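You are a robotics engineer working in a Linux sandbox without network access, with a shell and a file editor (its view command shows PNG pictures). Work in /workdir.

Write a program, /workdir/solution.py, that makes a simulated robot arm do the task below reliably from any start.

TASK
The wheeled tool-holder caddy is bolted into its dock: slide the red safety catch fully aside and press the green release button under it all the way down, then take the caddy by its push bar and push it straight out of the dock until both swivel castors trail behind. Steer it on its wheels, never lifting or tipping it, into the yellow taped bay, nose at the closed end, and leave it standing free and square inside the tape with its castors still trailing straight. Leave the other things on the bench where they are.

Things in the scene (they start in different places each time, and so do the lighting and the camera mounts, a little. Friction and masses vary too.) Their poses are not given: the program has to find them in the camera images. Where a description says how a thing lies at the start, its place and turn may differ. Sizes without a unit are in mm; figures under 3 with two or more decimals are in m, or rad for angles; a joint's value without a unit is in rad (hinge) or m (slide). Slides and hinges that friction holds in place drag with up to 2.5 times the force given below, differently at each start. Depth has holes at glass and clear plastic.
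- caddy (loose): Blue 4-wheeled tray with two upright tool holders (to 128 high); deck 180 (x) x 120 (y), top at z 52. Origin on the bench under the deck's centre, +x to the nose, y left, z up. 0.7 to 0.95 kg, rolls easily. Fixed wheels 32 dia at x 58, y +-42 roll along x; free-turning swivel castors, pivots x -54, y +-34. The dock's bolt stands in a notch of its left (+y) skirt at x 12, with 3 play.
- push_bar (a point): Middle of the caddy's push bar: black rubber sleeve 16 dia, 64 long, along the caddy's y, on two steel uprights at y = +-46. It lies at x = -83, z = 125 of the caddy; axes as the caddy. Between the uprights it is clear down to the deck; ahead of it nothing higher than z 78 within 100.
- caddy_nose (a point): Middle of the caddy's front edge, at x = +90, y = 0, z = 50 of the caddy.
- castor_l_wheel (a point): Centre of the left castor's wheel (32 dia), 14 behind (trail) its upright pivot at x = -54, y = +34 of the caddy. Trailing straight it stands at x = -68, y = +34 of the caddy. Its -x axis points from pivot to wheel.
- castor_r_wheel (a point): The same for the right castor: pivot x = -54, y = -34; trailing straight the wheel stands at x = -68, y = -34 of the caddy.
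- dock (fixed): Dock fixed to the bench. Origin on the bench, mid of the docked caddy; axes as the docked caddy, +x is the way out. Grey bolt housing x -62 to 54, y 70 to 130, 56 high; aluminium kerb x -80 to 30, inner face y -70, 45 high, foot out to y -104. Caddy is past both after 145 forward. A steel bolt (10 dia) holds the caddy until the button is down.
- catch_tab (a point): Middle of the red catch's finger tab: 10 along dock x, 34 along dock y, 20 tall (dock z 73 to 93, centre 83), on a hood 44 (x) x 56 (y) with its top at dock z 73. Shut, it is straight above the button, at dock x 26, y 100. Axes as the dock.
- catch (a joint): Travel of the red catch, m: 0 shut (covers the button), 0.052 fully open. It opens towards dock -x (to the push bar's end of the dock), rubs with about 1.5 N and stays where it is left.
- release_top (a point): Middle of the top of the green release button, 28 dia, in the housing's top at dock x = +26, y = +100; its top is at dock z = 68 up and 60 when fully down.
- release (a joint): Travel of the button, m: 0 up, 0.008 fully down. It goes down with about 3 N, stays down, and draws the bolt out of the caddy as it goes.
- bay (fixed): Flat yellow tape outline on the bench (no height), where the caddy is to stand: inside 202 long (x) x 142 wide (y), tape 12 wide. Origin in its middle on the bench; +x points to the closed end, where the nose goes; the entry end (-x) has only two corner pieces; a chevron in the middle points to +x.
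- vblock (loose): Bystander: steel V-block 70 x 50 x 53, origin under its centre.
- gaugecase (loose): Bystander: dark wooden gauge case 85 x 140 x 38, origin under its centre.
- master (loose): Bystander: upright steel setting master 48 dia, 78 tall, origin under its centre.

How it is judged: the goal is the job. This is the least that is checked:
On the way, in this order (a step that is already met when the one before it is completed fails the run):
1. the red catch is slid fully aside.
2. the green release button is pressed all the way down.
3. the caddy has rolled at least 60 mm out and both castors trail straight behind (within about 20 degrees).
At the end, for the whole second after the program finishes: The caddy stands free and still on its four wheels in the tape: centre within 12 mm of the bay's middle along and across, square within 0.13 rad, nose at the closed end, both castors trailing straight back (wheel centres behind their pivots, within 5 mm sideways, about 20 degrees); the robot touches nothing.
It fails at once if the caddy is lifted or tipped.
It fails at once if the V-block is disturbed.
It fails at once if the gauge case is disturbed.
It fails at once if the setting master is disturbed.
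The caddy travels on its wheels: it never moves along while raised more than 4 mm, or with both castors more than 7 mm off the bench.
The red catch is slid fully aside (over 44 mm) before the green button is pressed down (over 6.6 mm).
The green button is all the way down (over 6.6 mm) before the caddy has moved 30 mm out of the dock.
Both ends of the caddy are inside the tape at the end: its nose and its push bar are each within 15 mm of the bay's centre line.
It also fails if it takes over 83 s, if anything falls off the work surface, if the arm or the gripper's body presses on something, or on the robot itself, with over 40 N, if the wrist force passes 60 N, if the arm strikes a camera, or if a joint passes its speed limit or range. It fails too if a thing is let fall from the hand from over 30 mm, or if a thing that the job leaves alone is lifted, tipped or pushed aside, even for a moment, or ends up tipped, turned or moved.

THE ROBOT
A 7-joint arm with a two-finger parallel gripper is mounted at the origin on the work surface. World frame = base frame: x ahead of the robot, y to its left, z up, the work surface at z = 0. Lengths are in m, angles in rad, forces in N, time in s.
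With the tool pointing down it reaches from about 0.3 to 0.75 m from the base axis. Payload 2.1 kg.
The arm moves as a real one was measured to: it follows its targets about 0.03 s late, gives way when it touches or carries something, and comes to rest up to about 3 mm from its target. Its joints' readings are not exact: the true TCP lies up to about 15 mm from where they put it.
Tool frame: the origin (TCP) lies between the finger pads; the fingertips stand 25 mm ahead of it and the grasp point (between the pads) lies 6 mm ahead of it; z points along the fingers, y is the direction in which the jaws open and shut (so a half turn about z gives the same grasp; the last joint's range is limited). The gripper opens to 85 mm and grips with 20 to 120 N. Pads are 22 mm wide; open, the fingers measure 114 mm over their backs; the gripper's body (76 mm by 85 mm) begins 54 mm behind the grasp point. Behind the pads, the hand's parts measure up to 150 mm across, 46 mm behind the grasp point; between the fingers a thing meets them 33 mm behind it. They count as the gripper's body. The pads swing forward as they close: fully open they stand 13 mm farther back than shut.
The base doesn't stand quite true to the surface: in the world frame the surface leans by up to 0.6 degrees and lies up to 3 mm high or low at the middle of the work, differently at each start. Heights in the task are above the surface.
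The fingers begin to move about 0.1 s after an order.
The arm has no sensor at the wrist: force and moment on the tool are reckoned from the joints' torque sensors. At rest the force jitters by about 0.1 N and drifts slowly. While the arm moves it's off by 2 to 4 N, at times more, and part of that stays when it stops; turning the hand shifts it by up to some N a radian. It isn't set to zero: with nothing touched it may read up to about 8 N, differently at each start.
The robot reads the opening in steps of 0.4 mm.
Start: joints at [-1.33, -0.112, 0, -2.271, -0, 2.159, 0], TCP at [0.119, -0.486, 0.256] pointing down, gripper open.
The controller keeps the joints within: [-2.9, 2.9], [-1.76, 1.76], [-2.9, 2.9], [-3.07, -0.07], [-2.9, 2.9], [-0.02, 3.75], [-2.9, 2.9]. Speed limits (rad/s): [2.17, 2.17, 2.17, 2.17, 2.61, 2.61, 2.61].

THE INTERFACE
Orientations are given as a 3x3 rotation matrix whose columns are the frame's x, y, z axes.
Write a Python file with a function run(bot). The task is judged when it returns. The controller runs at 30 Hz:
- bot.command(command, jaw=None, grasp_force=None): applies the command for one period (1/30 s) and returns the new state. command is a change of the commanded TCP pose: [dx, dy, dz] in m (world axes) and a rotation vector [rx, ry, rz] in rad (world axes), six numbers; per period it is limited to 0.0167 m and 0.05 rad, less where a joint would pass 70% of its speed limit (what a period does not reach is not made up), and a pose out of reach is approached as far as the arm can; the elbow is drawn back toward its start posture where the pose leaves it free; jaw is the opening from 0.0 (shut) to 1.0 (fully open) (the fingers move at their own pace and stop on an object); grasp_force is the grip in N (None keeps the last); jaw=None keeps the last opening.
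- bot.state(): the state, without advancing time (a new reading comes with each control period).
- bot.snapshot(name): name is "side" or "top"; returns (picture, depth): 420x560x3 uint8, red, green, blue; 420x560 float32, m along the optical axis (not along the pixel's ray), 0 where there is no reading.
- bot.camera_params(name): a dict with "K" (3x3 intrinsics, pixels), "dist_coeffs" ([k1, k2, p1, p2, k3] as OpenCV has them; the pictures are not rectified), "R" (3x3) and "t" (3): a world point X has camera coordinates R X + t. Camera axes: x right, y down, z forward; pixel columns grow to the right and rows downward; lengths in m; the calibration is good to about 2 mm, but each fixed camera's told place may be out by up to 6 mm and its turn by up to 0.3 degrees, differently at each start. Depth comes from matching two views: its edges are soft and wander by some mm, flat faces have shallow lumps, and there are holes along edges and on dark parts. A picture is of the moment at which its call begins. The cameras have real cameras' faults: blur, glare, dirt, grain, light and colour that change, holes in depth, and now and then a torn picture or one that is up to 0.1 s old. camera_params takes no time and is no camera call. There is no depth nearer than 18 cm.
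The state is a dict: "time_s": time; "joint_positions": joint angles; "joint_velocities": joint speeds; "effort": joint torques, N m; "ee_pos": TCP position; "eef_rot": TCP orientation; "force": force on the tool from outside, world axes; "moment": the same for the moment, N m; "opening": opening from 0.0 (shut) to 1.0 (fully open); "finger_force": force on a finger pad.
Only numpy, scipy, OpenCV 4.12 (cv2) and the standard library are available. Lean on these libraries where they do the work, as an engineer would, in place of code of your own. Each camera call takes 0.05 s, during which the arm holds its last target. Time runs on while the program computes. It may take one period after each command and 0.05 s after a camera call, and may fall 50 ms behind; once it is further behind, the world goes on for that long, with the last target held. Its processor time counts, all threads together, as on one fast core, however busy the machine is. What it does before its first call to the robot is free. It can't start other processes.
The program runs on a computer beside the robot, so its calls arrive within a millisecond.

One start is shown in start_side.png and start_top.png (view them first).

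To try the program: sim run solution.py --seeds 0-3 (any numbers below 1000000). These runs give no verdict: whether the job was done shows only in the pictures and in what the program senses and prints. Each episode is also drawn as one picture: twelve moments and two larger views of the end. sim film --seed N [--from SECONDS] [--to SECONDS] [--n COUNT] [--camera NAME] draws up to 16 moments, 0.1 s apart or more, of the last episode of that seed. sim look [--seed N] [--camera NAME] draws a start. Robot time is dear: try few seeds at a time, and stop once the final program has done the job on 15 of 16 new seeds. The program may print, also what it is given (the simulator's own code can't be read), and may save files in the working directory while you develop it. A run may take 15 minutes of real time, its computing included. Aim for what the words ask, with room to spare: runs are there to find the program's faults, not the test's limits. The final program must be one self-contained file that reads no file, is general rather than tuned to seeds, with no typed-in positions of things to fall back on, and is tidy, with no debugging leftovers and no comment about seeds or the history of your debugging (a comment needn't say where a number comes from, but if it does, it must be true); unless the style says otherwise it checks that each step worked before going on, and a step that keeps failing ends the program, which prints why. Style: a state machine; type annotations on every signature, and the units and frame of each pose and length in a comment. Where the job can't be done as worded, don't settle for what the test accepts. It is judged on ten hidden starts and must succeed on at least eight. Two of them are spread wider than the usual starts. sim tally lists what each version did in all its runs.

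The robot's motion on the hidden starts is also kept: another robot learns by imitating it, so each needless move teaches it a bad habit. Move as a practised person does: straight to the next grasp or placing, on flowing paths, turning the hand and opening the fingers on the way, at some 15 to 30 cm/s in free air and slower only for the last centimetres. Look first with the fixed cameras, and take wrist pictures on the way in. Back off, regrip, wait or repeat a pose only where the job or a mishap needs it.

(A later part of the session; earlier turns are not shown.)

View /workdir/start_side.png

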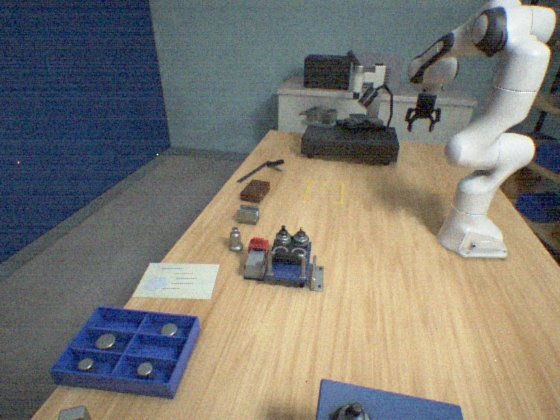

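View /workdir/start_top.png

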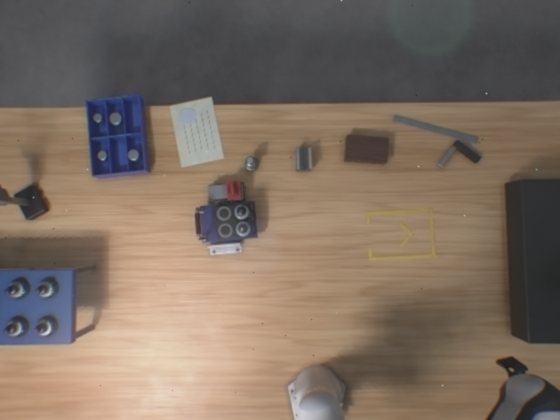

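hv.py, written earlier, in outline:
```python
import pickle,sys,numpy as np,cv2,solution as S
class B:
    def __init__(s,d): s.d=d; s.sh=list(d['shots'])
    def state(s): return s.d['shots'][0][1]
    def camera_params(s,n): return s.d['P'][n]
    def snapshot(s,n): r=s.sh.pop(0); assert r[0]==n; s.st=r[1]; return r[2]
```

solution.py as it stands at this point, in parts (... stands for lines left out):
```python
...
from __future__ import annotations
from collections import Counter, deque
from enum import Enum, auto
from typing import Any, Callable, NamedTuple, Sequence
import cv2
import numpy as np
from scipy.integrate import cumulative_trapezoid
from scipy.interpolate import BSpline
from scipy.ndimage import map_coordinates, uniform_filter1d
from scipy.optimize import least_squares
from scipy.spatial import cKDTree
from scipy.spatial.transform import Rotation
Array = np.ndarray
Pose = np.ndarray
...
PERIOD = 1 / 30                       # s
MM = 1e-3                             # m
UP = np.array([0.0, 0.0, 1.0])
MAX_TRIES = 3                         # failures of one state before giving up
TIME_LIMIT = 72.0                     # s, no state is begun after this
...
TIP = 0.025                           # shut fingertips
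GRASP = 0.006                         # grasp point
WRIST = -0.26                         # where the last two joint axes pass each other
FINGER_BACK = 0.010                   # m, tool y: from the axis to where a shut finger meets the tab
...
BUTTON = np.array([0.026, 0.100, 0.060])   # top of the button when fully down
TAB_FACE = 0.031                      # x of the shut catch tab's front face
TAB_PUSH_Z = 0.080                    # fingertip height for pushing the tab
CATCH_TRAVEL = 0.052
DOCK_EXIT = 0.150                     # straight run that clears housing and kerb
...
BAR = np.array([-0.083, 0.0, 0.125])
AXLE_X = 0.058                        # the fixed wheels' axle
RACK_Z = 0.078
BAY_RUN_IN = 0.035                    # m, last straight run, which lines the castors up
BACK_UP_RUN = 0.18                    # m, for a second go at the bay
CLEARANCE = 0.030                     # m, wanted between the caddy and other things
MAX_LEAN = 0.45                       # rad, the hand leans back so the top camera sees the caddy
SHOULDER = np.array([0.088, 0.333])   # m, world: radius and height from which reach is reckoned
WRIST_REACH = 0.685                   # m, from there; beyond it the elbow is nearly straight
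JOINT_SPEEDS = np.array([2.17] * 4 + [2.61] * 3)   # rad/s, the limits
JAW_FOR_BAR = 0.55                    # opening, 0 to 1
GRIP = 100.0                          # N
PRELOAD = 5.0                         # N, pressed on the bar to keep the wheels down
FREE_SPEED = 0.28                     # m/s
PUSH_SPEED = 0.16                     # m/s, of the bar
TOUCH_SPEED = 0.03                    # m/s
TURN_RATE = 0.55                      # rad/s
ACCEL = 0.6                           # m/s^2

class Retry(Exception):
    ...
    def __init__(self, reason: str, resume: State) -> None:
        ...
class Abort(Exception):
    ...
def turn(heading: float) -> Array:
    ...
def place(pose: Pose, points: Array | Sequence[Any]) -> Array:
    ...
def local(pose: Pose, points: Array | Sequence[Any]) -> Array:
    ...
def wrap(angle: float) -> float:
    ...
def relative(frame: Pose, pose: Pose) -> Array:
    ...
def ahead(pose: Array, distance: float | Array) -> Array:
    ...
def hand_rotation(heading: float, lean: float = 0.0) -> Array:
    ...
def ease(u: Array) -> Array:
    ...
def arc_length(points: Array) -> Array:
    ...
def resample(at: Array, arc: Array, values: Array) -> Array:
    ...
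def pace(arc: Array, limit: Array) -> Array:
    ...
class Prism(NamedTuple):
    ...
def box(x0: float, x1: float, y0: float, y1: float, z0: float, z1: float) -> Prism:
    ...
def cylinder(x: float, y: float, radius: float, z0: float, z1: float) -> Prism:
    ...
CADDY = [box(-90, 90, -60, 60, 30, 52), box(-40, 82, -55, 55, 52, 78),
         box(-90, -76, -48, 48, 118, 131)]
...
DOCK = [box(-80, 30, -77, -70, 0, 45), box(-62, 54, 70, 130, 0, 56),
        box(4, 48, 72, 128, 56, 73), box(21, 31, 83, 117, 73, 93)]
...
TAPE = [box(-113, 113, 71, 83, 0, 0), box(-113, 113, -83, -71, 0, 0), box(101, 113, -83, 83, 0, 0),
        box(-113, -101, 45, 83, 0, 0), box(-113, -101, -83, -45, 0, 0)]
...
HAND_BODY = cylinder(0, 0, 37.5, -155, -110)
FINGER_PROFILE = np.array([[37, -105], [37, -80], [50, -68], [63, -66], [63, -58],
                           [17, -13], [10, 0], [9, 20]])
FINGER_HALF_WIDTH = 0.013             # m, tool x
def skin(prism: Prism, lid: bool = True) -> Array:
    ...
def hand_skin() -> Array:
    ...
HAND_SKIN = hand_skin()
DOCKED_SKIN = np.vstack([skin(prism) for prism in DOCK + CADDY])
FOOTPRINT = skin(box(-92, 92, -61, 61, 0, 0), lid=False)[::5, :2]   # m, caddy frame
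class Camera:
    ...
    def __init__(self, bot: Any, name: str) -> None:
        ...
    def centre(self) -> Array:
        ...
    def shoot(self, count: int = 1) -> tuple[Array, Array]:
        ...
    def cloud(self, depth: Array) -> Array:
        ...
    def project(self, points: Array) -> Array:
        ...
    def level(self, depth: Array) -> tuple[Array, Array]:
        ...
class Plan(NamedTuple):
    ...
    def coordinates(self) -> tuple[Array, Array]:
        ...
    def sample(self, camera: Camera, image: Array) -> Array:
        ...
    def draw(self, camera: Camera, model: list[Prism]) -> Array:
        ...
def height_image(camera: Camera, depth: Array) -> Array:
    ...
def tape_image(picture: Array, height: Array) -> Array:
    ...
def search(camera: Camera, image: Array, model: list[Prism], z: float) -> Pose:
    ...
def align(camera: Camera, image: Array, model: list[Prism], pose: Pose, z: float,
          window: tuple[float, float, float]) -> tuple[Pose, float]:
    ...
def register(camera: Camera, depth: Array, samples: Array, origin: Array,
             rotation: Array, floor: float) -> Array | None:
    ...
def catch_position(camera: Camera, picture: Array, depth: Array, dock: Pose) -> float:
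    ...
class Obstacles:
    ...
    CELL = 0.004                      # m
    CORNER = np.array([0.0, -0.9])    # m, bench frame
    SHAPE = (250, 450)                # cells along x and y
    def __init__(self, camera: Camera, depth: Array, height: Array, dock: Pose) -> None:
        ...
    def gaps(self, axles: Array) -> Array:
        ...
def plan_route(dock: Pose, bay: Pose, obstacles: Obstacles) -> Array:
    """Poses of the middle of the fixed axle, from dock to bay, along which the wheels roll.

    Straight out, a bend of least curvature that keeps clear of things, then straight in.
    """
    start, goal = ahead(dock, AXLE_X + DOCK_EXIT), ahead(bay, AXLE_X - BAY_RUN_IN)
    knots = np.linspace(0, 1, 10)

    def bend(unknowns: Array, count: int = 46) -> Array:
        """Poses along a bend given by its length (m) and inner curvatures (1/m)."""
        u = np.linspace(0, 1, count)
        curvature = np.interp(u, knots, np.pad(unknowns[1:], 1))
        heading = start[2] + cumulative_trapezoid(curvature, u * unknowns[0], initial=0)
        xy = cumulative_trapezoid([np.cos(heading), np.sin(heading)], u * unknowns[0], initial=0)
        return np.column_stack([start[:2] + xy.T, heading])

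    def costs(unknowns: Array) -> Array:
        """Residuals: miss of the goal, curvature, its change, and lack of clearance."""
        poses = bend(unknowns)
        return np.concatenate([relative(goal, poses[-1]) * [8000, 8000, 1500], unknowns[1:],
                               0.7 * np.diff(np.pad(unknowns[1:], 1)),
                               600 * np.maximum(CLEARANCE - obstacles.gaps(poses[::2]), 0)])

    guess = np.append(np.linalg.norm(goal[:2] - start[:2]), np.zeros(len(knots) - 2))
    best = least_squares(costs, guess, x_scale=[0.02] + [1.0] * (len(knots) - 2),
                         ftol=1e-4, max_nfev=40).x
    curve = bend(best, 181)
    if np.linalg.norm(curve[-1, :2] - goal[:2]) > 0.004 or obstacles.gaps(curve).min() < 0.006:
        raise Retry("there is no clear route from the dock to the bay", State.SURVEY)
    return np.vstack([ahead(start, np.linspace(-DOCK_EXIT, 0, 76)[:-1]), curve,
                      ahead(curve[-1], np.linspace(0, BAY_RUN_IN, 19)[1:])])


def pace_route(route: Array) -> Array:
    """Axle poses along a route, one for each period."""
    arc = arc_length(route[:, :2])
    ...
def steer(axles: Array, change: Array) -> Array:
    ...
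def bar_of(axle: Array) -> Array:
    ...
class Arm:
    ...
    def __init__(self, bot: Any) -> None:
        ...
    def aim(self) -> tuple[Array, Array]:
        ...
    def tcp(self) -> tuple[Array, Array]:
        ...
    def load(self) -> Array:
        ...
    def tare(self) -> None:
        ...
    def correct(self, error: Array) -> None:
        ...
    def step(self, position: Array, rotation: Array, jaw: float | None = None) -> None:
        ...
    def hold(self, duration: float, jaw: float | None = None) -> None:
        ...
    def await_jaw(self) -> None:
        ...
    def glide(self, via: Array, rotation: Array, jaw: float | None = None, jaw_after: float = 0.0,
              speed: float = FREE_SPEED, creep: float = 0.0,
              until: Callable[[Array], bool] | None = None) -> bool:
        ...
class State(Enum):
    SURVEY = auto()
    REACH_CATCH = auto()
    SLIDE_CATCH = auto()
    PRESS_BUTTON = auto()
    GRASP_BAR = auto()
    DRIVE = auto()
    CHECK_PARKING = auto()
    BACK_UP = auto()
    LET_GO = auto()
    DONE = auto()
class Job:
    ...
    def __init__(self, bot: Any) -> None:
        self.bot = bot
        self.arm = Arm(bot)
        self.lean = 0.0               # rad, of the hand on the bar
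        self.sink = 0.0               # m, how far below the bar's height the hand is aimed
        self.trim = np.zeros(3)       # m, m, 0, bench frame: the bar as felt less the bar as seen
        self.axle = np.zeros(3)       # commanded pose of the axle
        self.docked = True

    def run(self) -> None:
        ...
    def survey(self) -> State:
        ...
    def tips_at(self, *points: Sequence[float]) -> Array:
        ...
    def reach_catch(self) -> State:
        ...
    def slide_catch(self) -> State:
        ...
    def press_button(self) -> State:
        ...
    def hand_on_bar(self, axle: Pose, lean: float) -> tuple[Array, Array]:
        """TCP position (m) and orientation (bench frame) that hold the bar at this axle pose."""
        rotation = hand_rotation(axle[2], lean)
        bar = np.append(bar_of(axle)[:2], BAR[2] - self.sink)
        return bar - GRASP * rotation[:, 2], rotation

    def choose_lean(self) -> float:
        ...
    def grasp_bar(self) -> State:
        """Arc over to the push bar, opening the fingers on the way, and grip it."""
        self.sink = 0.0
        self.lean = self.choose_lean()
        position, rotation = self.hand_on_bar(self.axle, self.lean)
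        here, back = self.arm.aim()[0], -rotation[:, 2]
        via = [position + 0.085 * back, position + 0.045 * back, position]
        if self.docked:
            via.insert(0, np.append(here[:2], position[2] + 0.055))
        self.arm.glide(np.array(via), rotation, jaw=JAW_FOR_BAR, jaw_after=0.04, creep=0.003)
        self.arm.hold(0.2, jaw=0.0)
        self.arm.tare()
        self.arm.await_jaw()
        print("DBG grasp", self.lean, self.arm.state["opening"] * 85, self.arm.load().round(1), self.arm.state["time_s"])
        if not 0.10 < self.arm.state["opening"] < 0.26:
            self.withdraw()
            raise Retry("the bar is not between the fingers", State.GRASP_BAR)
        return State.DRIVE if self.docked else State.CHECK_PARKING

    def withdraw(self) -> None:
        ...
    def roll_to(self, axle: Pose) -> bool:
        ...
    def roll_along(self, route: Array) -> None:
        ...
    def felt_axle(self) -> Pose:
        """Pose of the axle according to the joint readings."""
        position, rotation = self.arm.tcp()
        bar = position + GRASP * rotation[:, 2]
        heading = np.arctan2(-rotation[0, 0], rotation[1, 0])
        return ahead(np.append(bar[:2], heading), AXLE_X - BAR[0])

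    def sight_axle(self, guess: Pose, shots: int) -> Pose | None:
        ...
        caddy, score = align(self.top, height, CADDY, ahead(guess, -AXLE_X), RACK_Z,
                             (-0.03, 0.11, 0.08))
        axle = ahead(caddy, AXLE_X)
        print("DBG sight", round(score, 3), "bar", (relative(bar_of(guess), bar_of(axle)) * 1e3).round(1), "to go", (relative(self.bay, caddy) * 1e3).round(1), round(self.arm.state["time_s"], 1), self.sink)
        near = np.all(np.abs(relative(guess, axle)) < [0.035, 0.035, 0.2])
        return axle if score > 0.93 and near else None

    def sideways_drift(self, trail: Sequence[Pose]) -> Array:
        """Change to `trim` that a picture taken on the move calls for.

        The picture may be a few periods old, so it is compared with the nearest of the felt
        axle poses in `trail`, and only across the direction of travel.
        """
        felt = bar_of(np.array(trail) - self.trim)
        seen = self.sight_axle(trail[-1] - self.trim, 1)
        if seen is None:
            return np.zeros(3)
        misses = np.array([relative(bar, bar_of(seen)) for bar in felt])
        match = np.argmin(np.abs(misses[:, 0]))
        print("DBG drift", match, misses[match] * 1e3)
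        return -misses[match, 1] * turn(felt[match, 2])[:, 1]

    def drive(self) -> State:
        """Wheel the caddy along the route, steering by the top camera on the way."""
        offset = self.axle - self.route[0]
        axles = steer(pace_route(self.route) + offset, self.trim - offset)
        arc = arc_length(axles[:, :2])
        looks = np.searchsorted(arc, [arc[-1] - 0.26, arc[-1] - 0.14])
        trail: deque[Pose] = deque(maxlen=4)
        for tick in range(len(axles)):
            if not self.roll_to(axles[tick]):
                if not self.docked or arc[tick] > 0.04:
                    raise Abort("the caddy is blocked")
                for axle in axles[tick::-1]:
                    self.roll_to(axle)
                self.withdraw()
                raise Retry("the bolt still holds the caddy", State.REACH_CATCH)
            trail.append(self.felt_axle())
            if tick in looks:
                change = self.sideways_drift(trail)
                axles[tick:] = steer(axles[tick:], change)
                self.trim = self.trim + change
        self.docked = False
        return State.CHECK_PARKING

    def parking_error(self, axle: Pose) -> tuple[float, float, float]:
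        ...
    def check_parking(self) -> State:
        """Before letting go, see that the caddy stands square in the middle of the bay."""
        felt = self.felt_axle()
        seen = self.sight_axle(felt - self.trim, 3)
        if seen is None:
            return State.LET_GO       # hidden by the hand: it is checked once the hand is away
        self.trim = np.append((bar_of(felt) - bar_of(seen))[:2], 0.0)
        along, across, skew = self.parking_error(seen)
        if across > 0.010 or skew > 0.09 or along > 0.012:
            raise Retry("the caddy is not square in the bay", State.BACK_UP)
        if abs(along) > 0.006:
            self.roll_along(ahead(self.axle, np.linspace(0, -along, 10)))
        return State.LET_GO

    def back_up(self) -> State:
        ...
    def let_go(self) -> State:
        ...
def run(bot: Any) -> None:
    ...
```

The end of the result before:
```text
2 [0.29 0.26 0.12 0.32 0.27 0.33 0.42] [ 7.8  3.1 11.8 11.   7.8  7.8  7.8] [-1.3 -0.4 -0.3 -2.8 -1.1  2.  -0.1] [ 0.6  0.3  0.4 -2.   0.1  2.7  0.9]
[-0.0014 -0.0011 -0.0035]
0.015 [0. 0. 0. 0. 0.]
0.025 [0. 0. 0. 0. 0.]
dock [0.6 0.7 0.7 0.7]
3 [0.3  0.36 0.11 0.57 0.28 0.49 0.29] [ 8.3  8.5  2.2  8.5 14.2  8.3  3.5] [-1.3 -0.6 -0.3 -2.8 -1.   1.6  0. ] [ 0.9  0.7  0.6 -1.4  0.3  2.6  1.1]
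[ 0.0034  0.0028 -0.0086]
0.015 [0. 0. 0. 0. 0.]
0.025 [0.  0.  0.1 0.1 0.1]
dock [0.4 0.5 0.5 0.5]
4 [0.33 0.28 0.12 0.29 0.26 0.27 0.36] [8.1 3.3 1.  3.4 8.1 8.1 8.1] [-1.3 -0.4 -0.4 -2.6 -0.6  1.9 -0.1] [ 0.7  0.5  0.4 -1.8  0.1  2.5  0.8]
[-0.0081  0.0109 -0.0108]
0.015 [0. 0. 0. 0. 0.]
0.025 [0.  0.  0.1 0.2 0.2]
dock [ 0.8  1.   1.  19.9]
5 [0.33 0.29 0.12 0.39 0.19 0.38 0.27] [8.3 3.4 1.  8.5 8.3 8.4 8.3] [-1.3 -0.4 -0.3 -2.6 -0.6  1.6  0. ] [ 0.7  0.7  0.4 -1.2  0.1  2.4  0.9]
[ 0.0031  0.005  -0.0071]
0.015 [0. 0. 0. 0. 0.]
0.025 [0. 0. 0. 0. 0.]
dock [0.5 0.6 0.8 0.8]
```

```bash
cd /workdir; sim run dev.py --seeds 4-8 | grep -v -e "DBG side" -e drawn
```

```text
seed 4: ran (17.62 s, 0.12 s of it while the program computed)
  peaks (forces smoothed over 0.04 s; joint_speed as a share of its limit): {'wrist_N': 13.69, 'joint_speed': 0.55}
  printed:
    DBG dock [ 0.468   0.3946 -1.6995] 0.9771487835980768
    DBG bay [ 0.5521 -0.2542 -1.5862] 0.8019508543029458
    DBG hand [ -1.6  -5.1 -11.7] 4.325
    DBG catch True 0.051353468334732894 0.05335282546069399
    DBG button True 3.1
    DBG grasp 0.35 12.487236533957846 [ 0.9 -1.4 -0.7] 9.6583
    DBG sight 0.991 bar [ -6.8  -1.9 -20. ] to go [-247.5  -92.2  465.6] 12.7 0.00779889507990139
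    DBG drift 2 [ -1.6044  -1.9973 -20.254 ]
    DBG sight 0.994 bar [-10.7  -5.7  19.8] to go [-147.1  -35.6  307.5] 13.5 0.007696181128401997
    DBG drift 1 [ -0.8072  -1.3369 -10.0595]
    DBG sight 0.996 bar [-2.2 -2.6  0.3] to go [-0.3 -1.4  0.4] 14.9 0.006708589978471439
    DBG sight 0.995 bar [-0.2 -2.9  7.9] to go [-0.2 -2.3  7.9] 16.2 0.006708589978471439
    Parked: -0.2 mm along, -2.3 mm across, +0.008 rad
    rec 9
seed 5: ran (16.15 s, 0.18 s of it while the program computed)
  peaks (forces smoothed over 0.04 s; joint_speed as a share of its limit): {'wrist_N': 16.27, 'joint_speed': 0.4}
  printed:
    DBG dock [ 0.5654  0.1909 -1.646 ] 0.9826134241571619
    DBG bay [ 0.4727 -0.2149 -1.7049] 0.8329066017912194
    DBG hand [-2.8 -4.7 -5.8] 3.9667
    DBG catch True 0.04986778413007871 0.05218688487194895
    DBG button True 0.6
    DBG grasp 0.45 12.487236533957846 [-0.9 -1.  -0.9] 9.4333
    DBG sight 0.99 bar [  3.    0.2 -10.1] to go [-250.1   47.5   32. ] 10.8 0.004791959853488747
    DBG drift 3 [  2.9868   0.2022 -10.1127]
    DBG sight 0.994 bar [  1.8  -0.2 -11.2] to go [-132.5   46.1 -416.5] 11.9 0.005261728166556097
    DBG drift 3 [  1.799   -0.223  -11.1765]
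    DBG sight 0.991 bar [-3.3 -1.6 -4.1] to go [-1.2 -0.4 -5. ] 13.4 0.006943762017597671
    DBG sight 0.991 bar [-1.7 -2.   8.7] to go [-1.8 -1.3  8.7] 14.7 0.006943762017597671
    Parked: -1.8 mm along, -1.3 mm across, +0.009 rad
    rec 8
seed 6: ran (16.22 s, 0.12 s of it while the program computed)
  peaks (forces smoothed over 0.04 s; joint_speed as a share of its limit): {'wrist_N': 11.73, 'joint_speed': 0.35}
  printed:
    DBG dock [ 0.5158  0.2326 -1.5965] 0.9865574204263268
    DBG bay [ 0.5374 -0.291  -1.3892] 0.8201151566279167
    DBG hand [ 0.4 -5.9 -9.3] 3.9917
    DBG catch True 0.051852023097054264 0.05306620044725998
    DBG button True 0.6
    DBG grasp 0.45 12.487236533957846 [-0.8 -2.5 -0.2] 9.3583
    DBG sight 0.991 bar [ -9.7  -0.9 -12.6] to go [-272.    16.4 -147.7] 11.4 0.005182068631979222
    DBG drift 1 [ 0.9963 -2.3298 -3.3085]
    DBG sight 0.99 bar [ -6.2   3.5 -50.9] to go [-146.4   -1.6  -79.8] 12.2 0.005601191421147053
    DBG drift 2 [ -0.6778   2.9722 -47.7244]
    DBG sight 0.993 bar [ -0.6   2.4 -46.8] to go [  1.9  -4.8 -53.7] 13.5 0.006768065106881718
    DBG sight 0.994 bar [  0.8   0.1 -56.8] to go [  0.7  -4.6 -56.8] 14.8 0.006768065106881718
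    Parked: +0.7 mm along, -4.6 mm across, -0.057 rad
    rec 6
seed 7: ran (16.4 s, 0.13 s of it while the program computed)
  peaks (forces smoothed over 0.04 s; joint_speed as a share of its limit): {'wrist_N': 12.51, 'joint_speed': 0.38}
  printed:
    DBG dock [ 0.5018  0.2501 -1.6334] 0.9833575711210092
    DBG bay [ 0.5492 -0.2619 -1.6759] 0.831244700879553
    DBG hand [ 1.1 -5.4 -9.2] 4.0
    DBG catch True 0.051625191695522474 0.0509435879279182
    DBG button True -0.7
    DBG grasp 0.45 12.487236533957846 [-1.8 -2.4  0.4] 9.3333
    DBG sight 0.995 bar [ -3.8   3.9 -31.2] to go [-248.5  -93.7  367.2] 11.4 0.0048688101739069135
    DBG drift 2 [  1.269    1.8096 -17.0088]
    DBG sight 0.991 bar [  0.3   1.9 -38.1] to go [-131.   -38.8  312.5] 12.3 0.005606722568190144
    DBG drift 3 [  0.3134   1.8586 -38.0707]
    DBG sight 0.992 bar [ -0.5   2.  -48.7] to go [  1.4  -2.5 -52.8] 13.7 0.005020893623151598
    DBG sight 0.991 bar [  1.    0.5 -43.2] to go [  1.   -3.  -43.2] 14.9 0.005020893623151598
    Parked: +1.0 mm along, -3.0 mm across, -0.043 rad
    rec 7
seed 8: ran (16.13 s, 0.07 s of it while the program computed)
  peaks (forces smoothed over 0.04 s; joint_speed as a share of its limit): {'wrist_N': 15.97, 'joint_speed': 0.38}
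  printed:
    DBG dock [ 0.4168  0.2279 -1.4817] 0.9853340158935759
    DBG bay [ 0.4806 -0.2613 -1.6912] 0.8116717894510134
    DBG hand [-1.1 -1.9 -4. ] 3.8333
    DBG catch True 0.05086381084928843 0.05434176229620451
    DBG button True 0.4
    DBG grasp 0.45 12.487236533957846 [-2.4  1.   0.8] 9.3667
    DBG sight 0.992 bar [ -7.4   0.9 -20.3] to go [-254.9  -79.5  326.4] 11.2 0.003949570139110622
    DBG drift 2 [ -2.1316  -0.3175 -11.9454]
    DBG sight 0.992 bar [  2.3   4.4 -40.2] to go [-132.9  -29.9  252.7] 12.1 0.004656690118460316
    DBG drift 3 [  2.3491   4.4388 -40.229 ]
    DBG sight 0.994 bar [  2.6  -0.4 -40.8] to go [  4.3  -3.8 -42.3] 13.4 0.004078897604057982
    DBG sight 0.993 bar [  3.8  -2.9 -23.9] to go [  3.7  -4.9 -23.9] 14.7 0.004078897604057982
    Parked: +3.7 mm along, -4.9 mm across, -0.024 rad
    rec 10
5 run
```

```bash
cd /workdir; python3 - <<'E'
s=open('solution.py').read()
def rep(a,b):
    global s
    assert s.count(a)==1,a
    s=s.replace(a,b)
def between(a,b,new):
    global s
    i=s.index(a); k=s.index(b,i); s=s[:i]+new+s[k:]
rep("GRIP = 100.0","GRIP = 80.0 ")
rep("PRELOAD = 5.0 ","MAX_TWIST = 0.035                     # rad, of the hand against the give of the rubber sleeve\nPRELOAD = 5.0 ")
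rep("""        self.docked = True
""","""        self.twist = 0.0              # rad, of the hand about the bar's middle
        self.docked = True
""")
rep("rotation = hand_rotation(axle[2], lean)","rotation = hand_rotation(axle[2] + self.twist, lean)")
rep("        self.sink = 0.0\n        self.lean","        self.sink = self.twist = 0.0\n        self.lean")
rep("rotation[1, 0])\n","rotation[1, 0]) - self.twist\n")
between("    def sideways_drift(","        felt = bar_of",'''    def drift(self, trail: Sequence[Pose]) -> tuple[Array, float]:
        """From a picture on the move: the change to `trim`, and the caddy's skew (rad).

        The picture may be a few periods old, so it is compared with the nearest of the felt
        axle poses in `trail`, and not used along the direction of travel.
        """
''')
rep("            return np.zeros(3)\n","            return np.zeros(3), 0.0\n")
rep("turn(felt[match, 2])[:, 1]\n","turn(felt[match, 2])[:, 1], misses[match, 2]\n")
rep("""        for tick in range(len(axles)):
""","""        twist = 0.0
        for tick in range(len(axles)):
            self.twist += np.clip(twist - self.twist, -0.002, 0.002)
""")
rep("""                change = self.sideways_drift(trail)
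""","""                change, skew = self.drift(trail)
""")
rep("""                self.trim = self.trim + change
""","""                self.trim = self.trim + change
                if tick == looks[-1]:
                    twist = np.clip(-0.8 * skew, -MAX_TWIST, MAX_TWIST)
""")
rep("across > 0.010 or skew > 0.09 or along > 0.012","across > 0.011 or skew > 0.09 or along > 0.012")
open('solution.py','w').write(s)
E
cat solution.py tail.txt > dev.py
cat dev.py - > f1.py <<'E'

# injected faults: button skipped once, bad parking once, caddy "moved" after release once
_pb=Job.press_button; _pe=Job.parking_error; N={'b':0,'p':0}
def pb(self):
    N['b']+=1
    if N['b']==1: self.axle=self.route[0]; return State.GRASP_BAR
    return _pb(self)
def pe(self,a):
    N['p']+=1; e=_pe(self,a)
    return (e[0],.02,e[2]) if N['p'] in (1,3) else (-.008,e[1],e[2]) if N['p']==4 else e
Job.press_button=pb; Job.parking_error=pe
E
cat dev.py - > f2.py <<'E'

Job.choose_lean=lambda self: 0.05
E
sim run f1.py --seeds 6-6 | grep -v "DBG side"; sim run f2.py --seeds 7-7| grep -v "DBG side"
```

```text
seed 6: stopped at 36.84 s: the program stopped with an error, or used up its computing time (36.84 s, 0.07 s of it while the program computed)
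  peaks (forces smoothed over 0.04 s; joint_speed as a share of its limit): {'wrist_N': 23.6, 'joint_speed': 0.39}
  printed:
    Traceback (most recent call last):
      File "/workdir/f1.py", line 928, in run
        pickle.dump(dict(log=r.log,shots=r.shots,P={n:bot.camera_params(n) for n in('top','side')},dock=j.dock,bay=j.bay,unl=j.arm.unloaded),open('/workdir/data/r%d.pkl'%n,'wb'))
        ~~~~~~~~~~~^^^^^^^^^^^^^^^^^^^^^^^^^^^^^^^^^^^^^^^^^^^^^^^^^^^^^^^^^^^^^^^^^^^^^^^^^^^^^^^^^^^^^^^^^^^^^^^^^^^^^^^^^^^^^^^^^^^^^^^^^^^^^^^^^^^^^^^^^^^^^^^^^^^^^^^^^^^^^^^
    OSError: [Errno 27] File too large
    DBG dock [ 0.5156  0.2324 -1.596 ] 0.9854630352686287
    DBG bay [ 0.5376 -0.2914 -1.3943] 0.8182009943696129
    DBG hand [ 0.4 -6.3 -8.1] 3.9417
    DBG catch True 0.0535035321554446 0.05323722449734166
    DBG grasp 0.45 13.221779859484776 [-1.8 -0.  -2.1] 7.9417
    DRIVE: the bolt still holds the caddy; trying again
    DBG hand [ 0.2 -0.1 -0.8] 11.775
    DBG catch True 0.05107790353325696 0.05326756740577297
    DBG button True 0.9
    DBG grasp 0.45 12.854508196721312 [-1.2  0.9 -1.5] 17.3083
    DBG sight 0.993 bar [ 1.6 -1.6 12.3] to go [-260.5   16.8 -110.4] 19.3 0.005661010183367537
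    DBG drift 3 [ 1.5913 -1.6338 12.3123]
    DBG sight 0.988 bar [ -5.2   4.3 -28.9] to go [-145.3    3.6  -52. ] 20.2 0.006403376364120533
    DBG drift 2 [  0.3964   3.8323 -25.9093]
    DBG sight 0.995 bar [-2.4  0.2 -1.6] to go [-0.  -1.1 -3.7] 21.4 0.007460196633517212
    CHECK_PARKING: the caddy is not square in the bay; trying again
    DBG sight 0.992 bar [ 3.7 -3.7 15.7] to go [-175.6    4.5  -33.8] 23.5 0.007213833394444727
    DBG drift 0 [ 3.7326 -3.6589 15.6896]
    DBG sight 0.992 bar [-6.8  2.9 -8.5] to go [-148.1    3.1  -19. ] 24.1 0.0073771770425231425
    DBG drift 1 [1.5989 1.1919 2.5877]
    DBG sight 0.992 bar [ 0.5  3.6 -5.5] to go [ 2.1  5.  -1.9] 25.4 0.007815690365829865
    DBG sight 0.992 bar [ 1.9  5.9 -8.7] to go [ 1.9  5.2 -8.7] 26.7 0.007815690365829865
    LET_GO: the caddy stands off its place; trying again
    DBG grasp 0.45 12.854508196721312 [1.8 0.7 0.3] 28.225
    DBG sight 0.994 bar [ 1.5  1.5 -8.5] to go [  3.3   5.6 -15.4] 28.2 0.0
    DBG sight 0.992 bar [ 12.1   7.2 -15.7] to go [ 12.1   5.9 -15.7] 29.9 0.0018329844790412387
    LET_GO: the caddy stands off its place; trying again
    DBG grasp 0.45 12.854508196721312 [ 0.9 -0.7 -1.1] 31.425
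    DBG sight 0.995 bar [ 0.6 -0.6  2.6] to go [ 12.9   5.2 -12. ] 31.4 0.0
    CHECK_PARKING: the caddy is not square in the bay; trying again
    DBG sight 0.992 bar [ 4.2 -2.5 13.6] to go [-160.3   11.5  -50.7] 33.5 0.004386213742870863
    DBG drift 0 [ 4.1727 -2.4602 13.6448]
    DBG sight 0.993 bar [ 3.7  0.5 10.6] to go [-138.6   10.1  -49.2] 34.0 0.004251489726760057
    DBG drift 3 [ 3.7172  0.4875 10.6425]
    DBG sight 0.994 bar [ 0.1  3.5 -1.9] to go [1.7 4.7 1.6] 35.4 0.004787268915779978
    DBG sight 0.992 bar [1.9 3.8 5.3] to go [1.9 4.2 5.3] 36.7 0.004787268915779978
    Parked: +1.9 mm along, +4.2 mm across, +0.005 rad
    rec 11
seed 6 drawn, picture: /workdir/pics/film_23_6.png
1 run
seed 7: ran (16.52 s, 0.06 s of it while the program computed)
  peaks (forces smoothed over 0.04 s; joint_speed as a share of its limit): {'wrist_N': 14.12, 'joint_speed': 0.46}
  printed:
    DBG dock [ 0.5019  0.2503 -1.6351] 0.9839291652634625
    DBG bay [ 0.5492 -0.2619 -1.6755] 0.831314080629305
    DBG hand [ 1.  -4.9 -7.1] 3.925
    DBG catch True 0.052231352051282515 0.050848515487207285
    DBG button True 1.3
    DBG grasp 0.05 12.854508196721312 [-1.5  0.5  2.7] 9.1917
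    DBG sight 0.996 bar [  1.6   2.5 -18. ] to go [-238.9  -91.2  393.3] 11.3 0.0026155764845460514
    DBG drift 3 [  1.6079   2.5378 -17.9775]
    DBG sight 0.991 bar [  0.    1.9 -44. ] to go [-132.3  -39.3  302.4] 12.1 0.0035326784063784014
    DBG drift 3 [  0.0359   1.9223 -43.9971]
    DBG sight 0.0 bar [0. 0. 0.] to go [ 1.8 -0.6 -4.4] 13.5 0.002988919713564991
    DBG sight 0.991 bar [  0.7   2.2 -21.8] to go [  0.7   0.4 -21.8] 15.1 0.002988919713564991
    Parked: +0.7 mm along, +0.4 mm across, -0.022 rad
    rec 12
seed 7 drawn, picture: /workdir/pics/film_24_7.png
1 run
```

```bash
cd /workdir; rm data/r11.pkl; touch data/r11.x; cat > t2.py <<'E'
from hv import *
import io,contextlib,time
def castor(ax,a0=0.):
    out=[]
    for sy in (.034,-.034):
        P=ax[:,0]+1j*ax[:,1]+(-.112+1j*sy)*np.exp(1j*ax[:,2]); w=P[0]-.014*np.exp(1j*(ax[0,2]+a0))
        P=np.interp(np.arange(0,len(P)-1,.1),np.arange(len(P)),P)
        for p in P: w=p-.014*(p-w)/abs(p-w)
        out.append(np.degrees(S.wrap(np.angle(p-w)-ax[-1,2])))
    return np.array(out)
for n in (6,7,8,9,10,12):
    d=pickle.load(open(f'data/r{n}.pkl','rb')); ax=[]
    for s,t,k in d['log']:
        if s['time_s']>9.5 and s['opening']<.19:
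            R=s['eef_rot']; ax.append(S.ahead(np.r_[s['ee_pos'][:2],np.arctan2(-R[0,0],R[1,0])],.141))
    print(n,castor(np.array(ax)).round(1))
with contextlib.redirect_stdout(io.StringIO()): d,b,j=load(4)
I,D=B(d).snapshot('top')[:2]; D=np.where(D>0,D,np.nan); ob=S.Obstacles(j.top,D,S.height_image(j.top,D),j.dock)
rng=np.random.default_rng(1); res=[]; fails=0
for k in range(300):
    dock=np.array([rng.uniform(.38,.58),rng.uniform(.13,.45),-1.571+rng.uniform(-.28,.28)]); bay=np.array([rng.uniform(.43,.58),rng.uniform(-.33,-.19),-1.571+rng.uniform(-.35,.35)])
    t=time.process_time()
    try: r=S.plan_route(dock,bay,ob)
    except S.Retry: print('fail',dock,bay,ob.gaps(S.ahead(dock,np.linspace(.058,.21,5))).min().round(3),ob.gaps(S.ahead(bay,np.linspace(.02,.058,3))).min().round(3)); continue
    t=time.process_time()-t; a=S.arc_length(r[:,:2]); ax=S.pace_route(r)
    m=1
    for p in r[76:160:2]:
        Q=S.local(dock,S.place(S.ahead(p,-.058),np.c_[S.FOOTPRINT,S.FOOTPRINT[:,0]*0]))
        m=min(m,np.hypot(np.maximum(Q[:,0]-.054,0),np.maximum(.07-Q[:,1],0)).min(),np.hypot(np.maximum(Q[:,0]-.03,0),np.maximum(.07+Q[:,1],0)).min())
    res.append([abs(np.gradient(r[:,2],a)).max(),abs(castor(ax)).max(),m*1e3,ob.gaps(r).min()*1e3,len(ax)/30,t,np.hypot(*S.bar_of(r)[:,:2].T).min(),np.abs(r[:,2]+1.571).max()])
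print('kmax castor dockgap gap T cpu rmin head'); print(np.percentile(res,[0,5,50,95,100],axis=0).round(2))
E
python3 t2.py
```

```text
6 [1.8 1.9]
7 [-1.9 -1.8]
8 [0.2 0.5]
9 [1.3 1.5]
10 [-3.  -2.8]
12 [-1.2 -1. ]
fail [ 0.5463  0.1501 -1.3887] [ 0.4547 -0.2775 -1.6993] 0.041 0.148
fail [ 0.5798  0.2139 -1.3755] [ 0.5209 -0.2172 -1.4798] -0.009 0.087
fail [ 0.5733  0.2766 -1.382 ] [ 0.4384 -0.276  -1.5287] -0.01 0.174
fail [ 0.5466  0.1465 -1.3875] [ 0.5519 -0.2006 -1.4559] 0.042 0.053
fail [ 0.5589  0.217  -1.2985] [ 0.4886 -0.2604 -1.7948] -0.005 0.107
fail [ 0.5442  0.2058 -1.4024] [ 0.5264 -0.2178 -1.6403] 0.036 0.085
fail [ 0.5341  0.1649 -1.3213] [ 0.5312 -0.3213 -1.3348] 0.04 0.093
fail [ 0.5478  0.3673 -1.3071] [ 0.4311 -0.269  -1.7223] 0.069 0.169
fail [ 0.5768  0.2964 -1.3347] [ 0.5472 -0.3133 -1.7698] -0.008 0.043
fail [ 0.578   0.4133 -1.2914] [ 0.573  -0.2366 -1.7073] 0.051 0.035
fail [ 0.5675  0.136  -1.3662] [ 0.5744 -0.2541 -1.2435] 0.02 0.033
fail [ 0.5571  0.3399 -1.338 ] [ 0.4832 -0.2717 -1.6625] 0.039 0.123
fail [ 0.5552  0.4173 -1.297 ] [ 0.48   -0.2644 -1.2255] 0.073 0.125
fail [ 0.5722  0.35   -1.3428] [ 0.5606 -0.2396 -1.5552] 0.045 0.05
fail [ 0.5508  0.1531 -1.4413] [ 0.4387 -0.2587 -1.4845] 0.044 0.172
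kmax castor dockgap gap T cpu rmin head
[[  0.29   0.    10.23   6.12   2.9    0.01   0.25   0.04]
 [  0.91   0.04  10.43  16.1    3.6    0.01   0.32   0.15]
 [  4.22   0.69  10.91  66.85   4.77   0.01   0.44   0.37]
 [ 11.7    2.63  11.4  150.33   6.23   0.02   0.54   0.91]
 [ 22.43   5.32  11.57 187.04   8.47   0.03   0.59   1.56]]
```

```bash
cd /workdir; python3 - <<'E'
s=open('solution.py').read()
def between(a,b,new):
    global s
    i=s.index(a); k=s.index(b,i); s=s[:i]+new+s[k:]
between("        poses = bend(unknowns)","    return np.vstack([ahead(start",'''        poses = bend(unknowns)
        gaps = obstacles.gaps(poses)
        return np.concatenate([relative(goal, poses[-1]) * [20000, 20000, 3000], unknowns[1:],
                               0.7 * np.diff(np.pad(unknowns[1:], 1)),
                               400 * np.maximum(CLEARANCE - gaps, 0),
                               4000 * np.maximum(CLEARANCE / 2 - gaps, 0)])

    direct = np.linalg.norm(goal[:2] - start[:2])
    for swing in (0.0, 6.0, -6.0):    # 1/m: first guesses, straight and bowed to either side
        guess = np.append(direct, swing * np.cos(2 * np.pi * knots[1:-1]))
        best = least_squares(costs, guess, x_scale=[0.02] + [1.0] * (len(knots) - 2),
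                             ftol=1e-4, max_nfev=80).x
        curve = bend(best, 181)
        if np.linalg.norm(curve[-1, :2] - goal[:2]) < 0.003 and obstacles.gaps(curve).min() > 0.007:
            break
    else:
        raise Retry("there is no clear route from the dock to the bay", State.SURVEY)
''')
open('solution.py','w').write(s)
E
python3 t2.py | tail -n +7
```

```text
fail [ 0.5463  0.1501 -1.3887] [ 0.4547 -0.2775 -1.6993] 0.041 0.148
fail [ 0.5798  0.2139 -1.3755] [ 0.5209 -0.2172 -1.4798] -0.009 0.087
fail [ 0.5733  0.2766 -1.382 ] [ 0.4384 -0.276  -1.5287] -0.01 0.174
fail [ 0.5589  0.217  -1.2985] [ 0.4886 -0.2604 -1.7948] -0.005 0.107
fail [ 0.5478  0.3673 -1.3071] [ 0.4311 -0.269  -1.7223] 0.069 0.169
fail [ 0.5768  0.2964 -1.3347] [ 0.5472 -0.3133 -1.7698] -0.008 0.043
fail [ 0.578   0.4133 -1.2914] [ 0.573  -0.2366 -1.7073] 0.051 0.035
fail [ 0.5675  0.136  -1.3662] [ 0.5744 -0.2541 -1.2435] 0.02 0.033
fail [ 0.5571  0.3399 -1.338 ] [ 0.4832 -0.2717 -1.6625] 0.039 0.123
fail [ 0.5552  0.4173 -1.297 ] [ 0.48   -0.2644 -1.2255] 0.073 0.125
fail [ 0.5722  0.35   -1.3428] [ 0.5606 -0.2396 -1.5552] 0.045 0.05
fail [ 0.5508  0.1531 -1.4413] [ 0.4387 -0.2587 -1.4845] 0.044 0.172
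kmax castor dockgap gap T cpu rmin head
[[  0.29   0.    10.23   9.99   2.9    0.01   0.25   0.04]
 [  0.91   0.04  10.42  14.57   3.6    0.01   0.32   0.15]
 [  4.26   0.72  10.9   65.8    4.77   0.01   0.44   0.37]
 [ 12.52   2.85  11.4  150.3    6.3    0.04   0.54   0.91]
 [ 22.49   5.33  11.57 187.04   8.47   0.06   0.59   1.56]]
```

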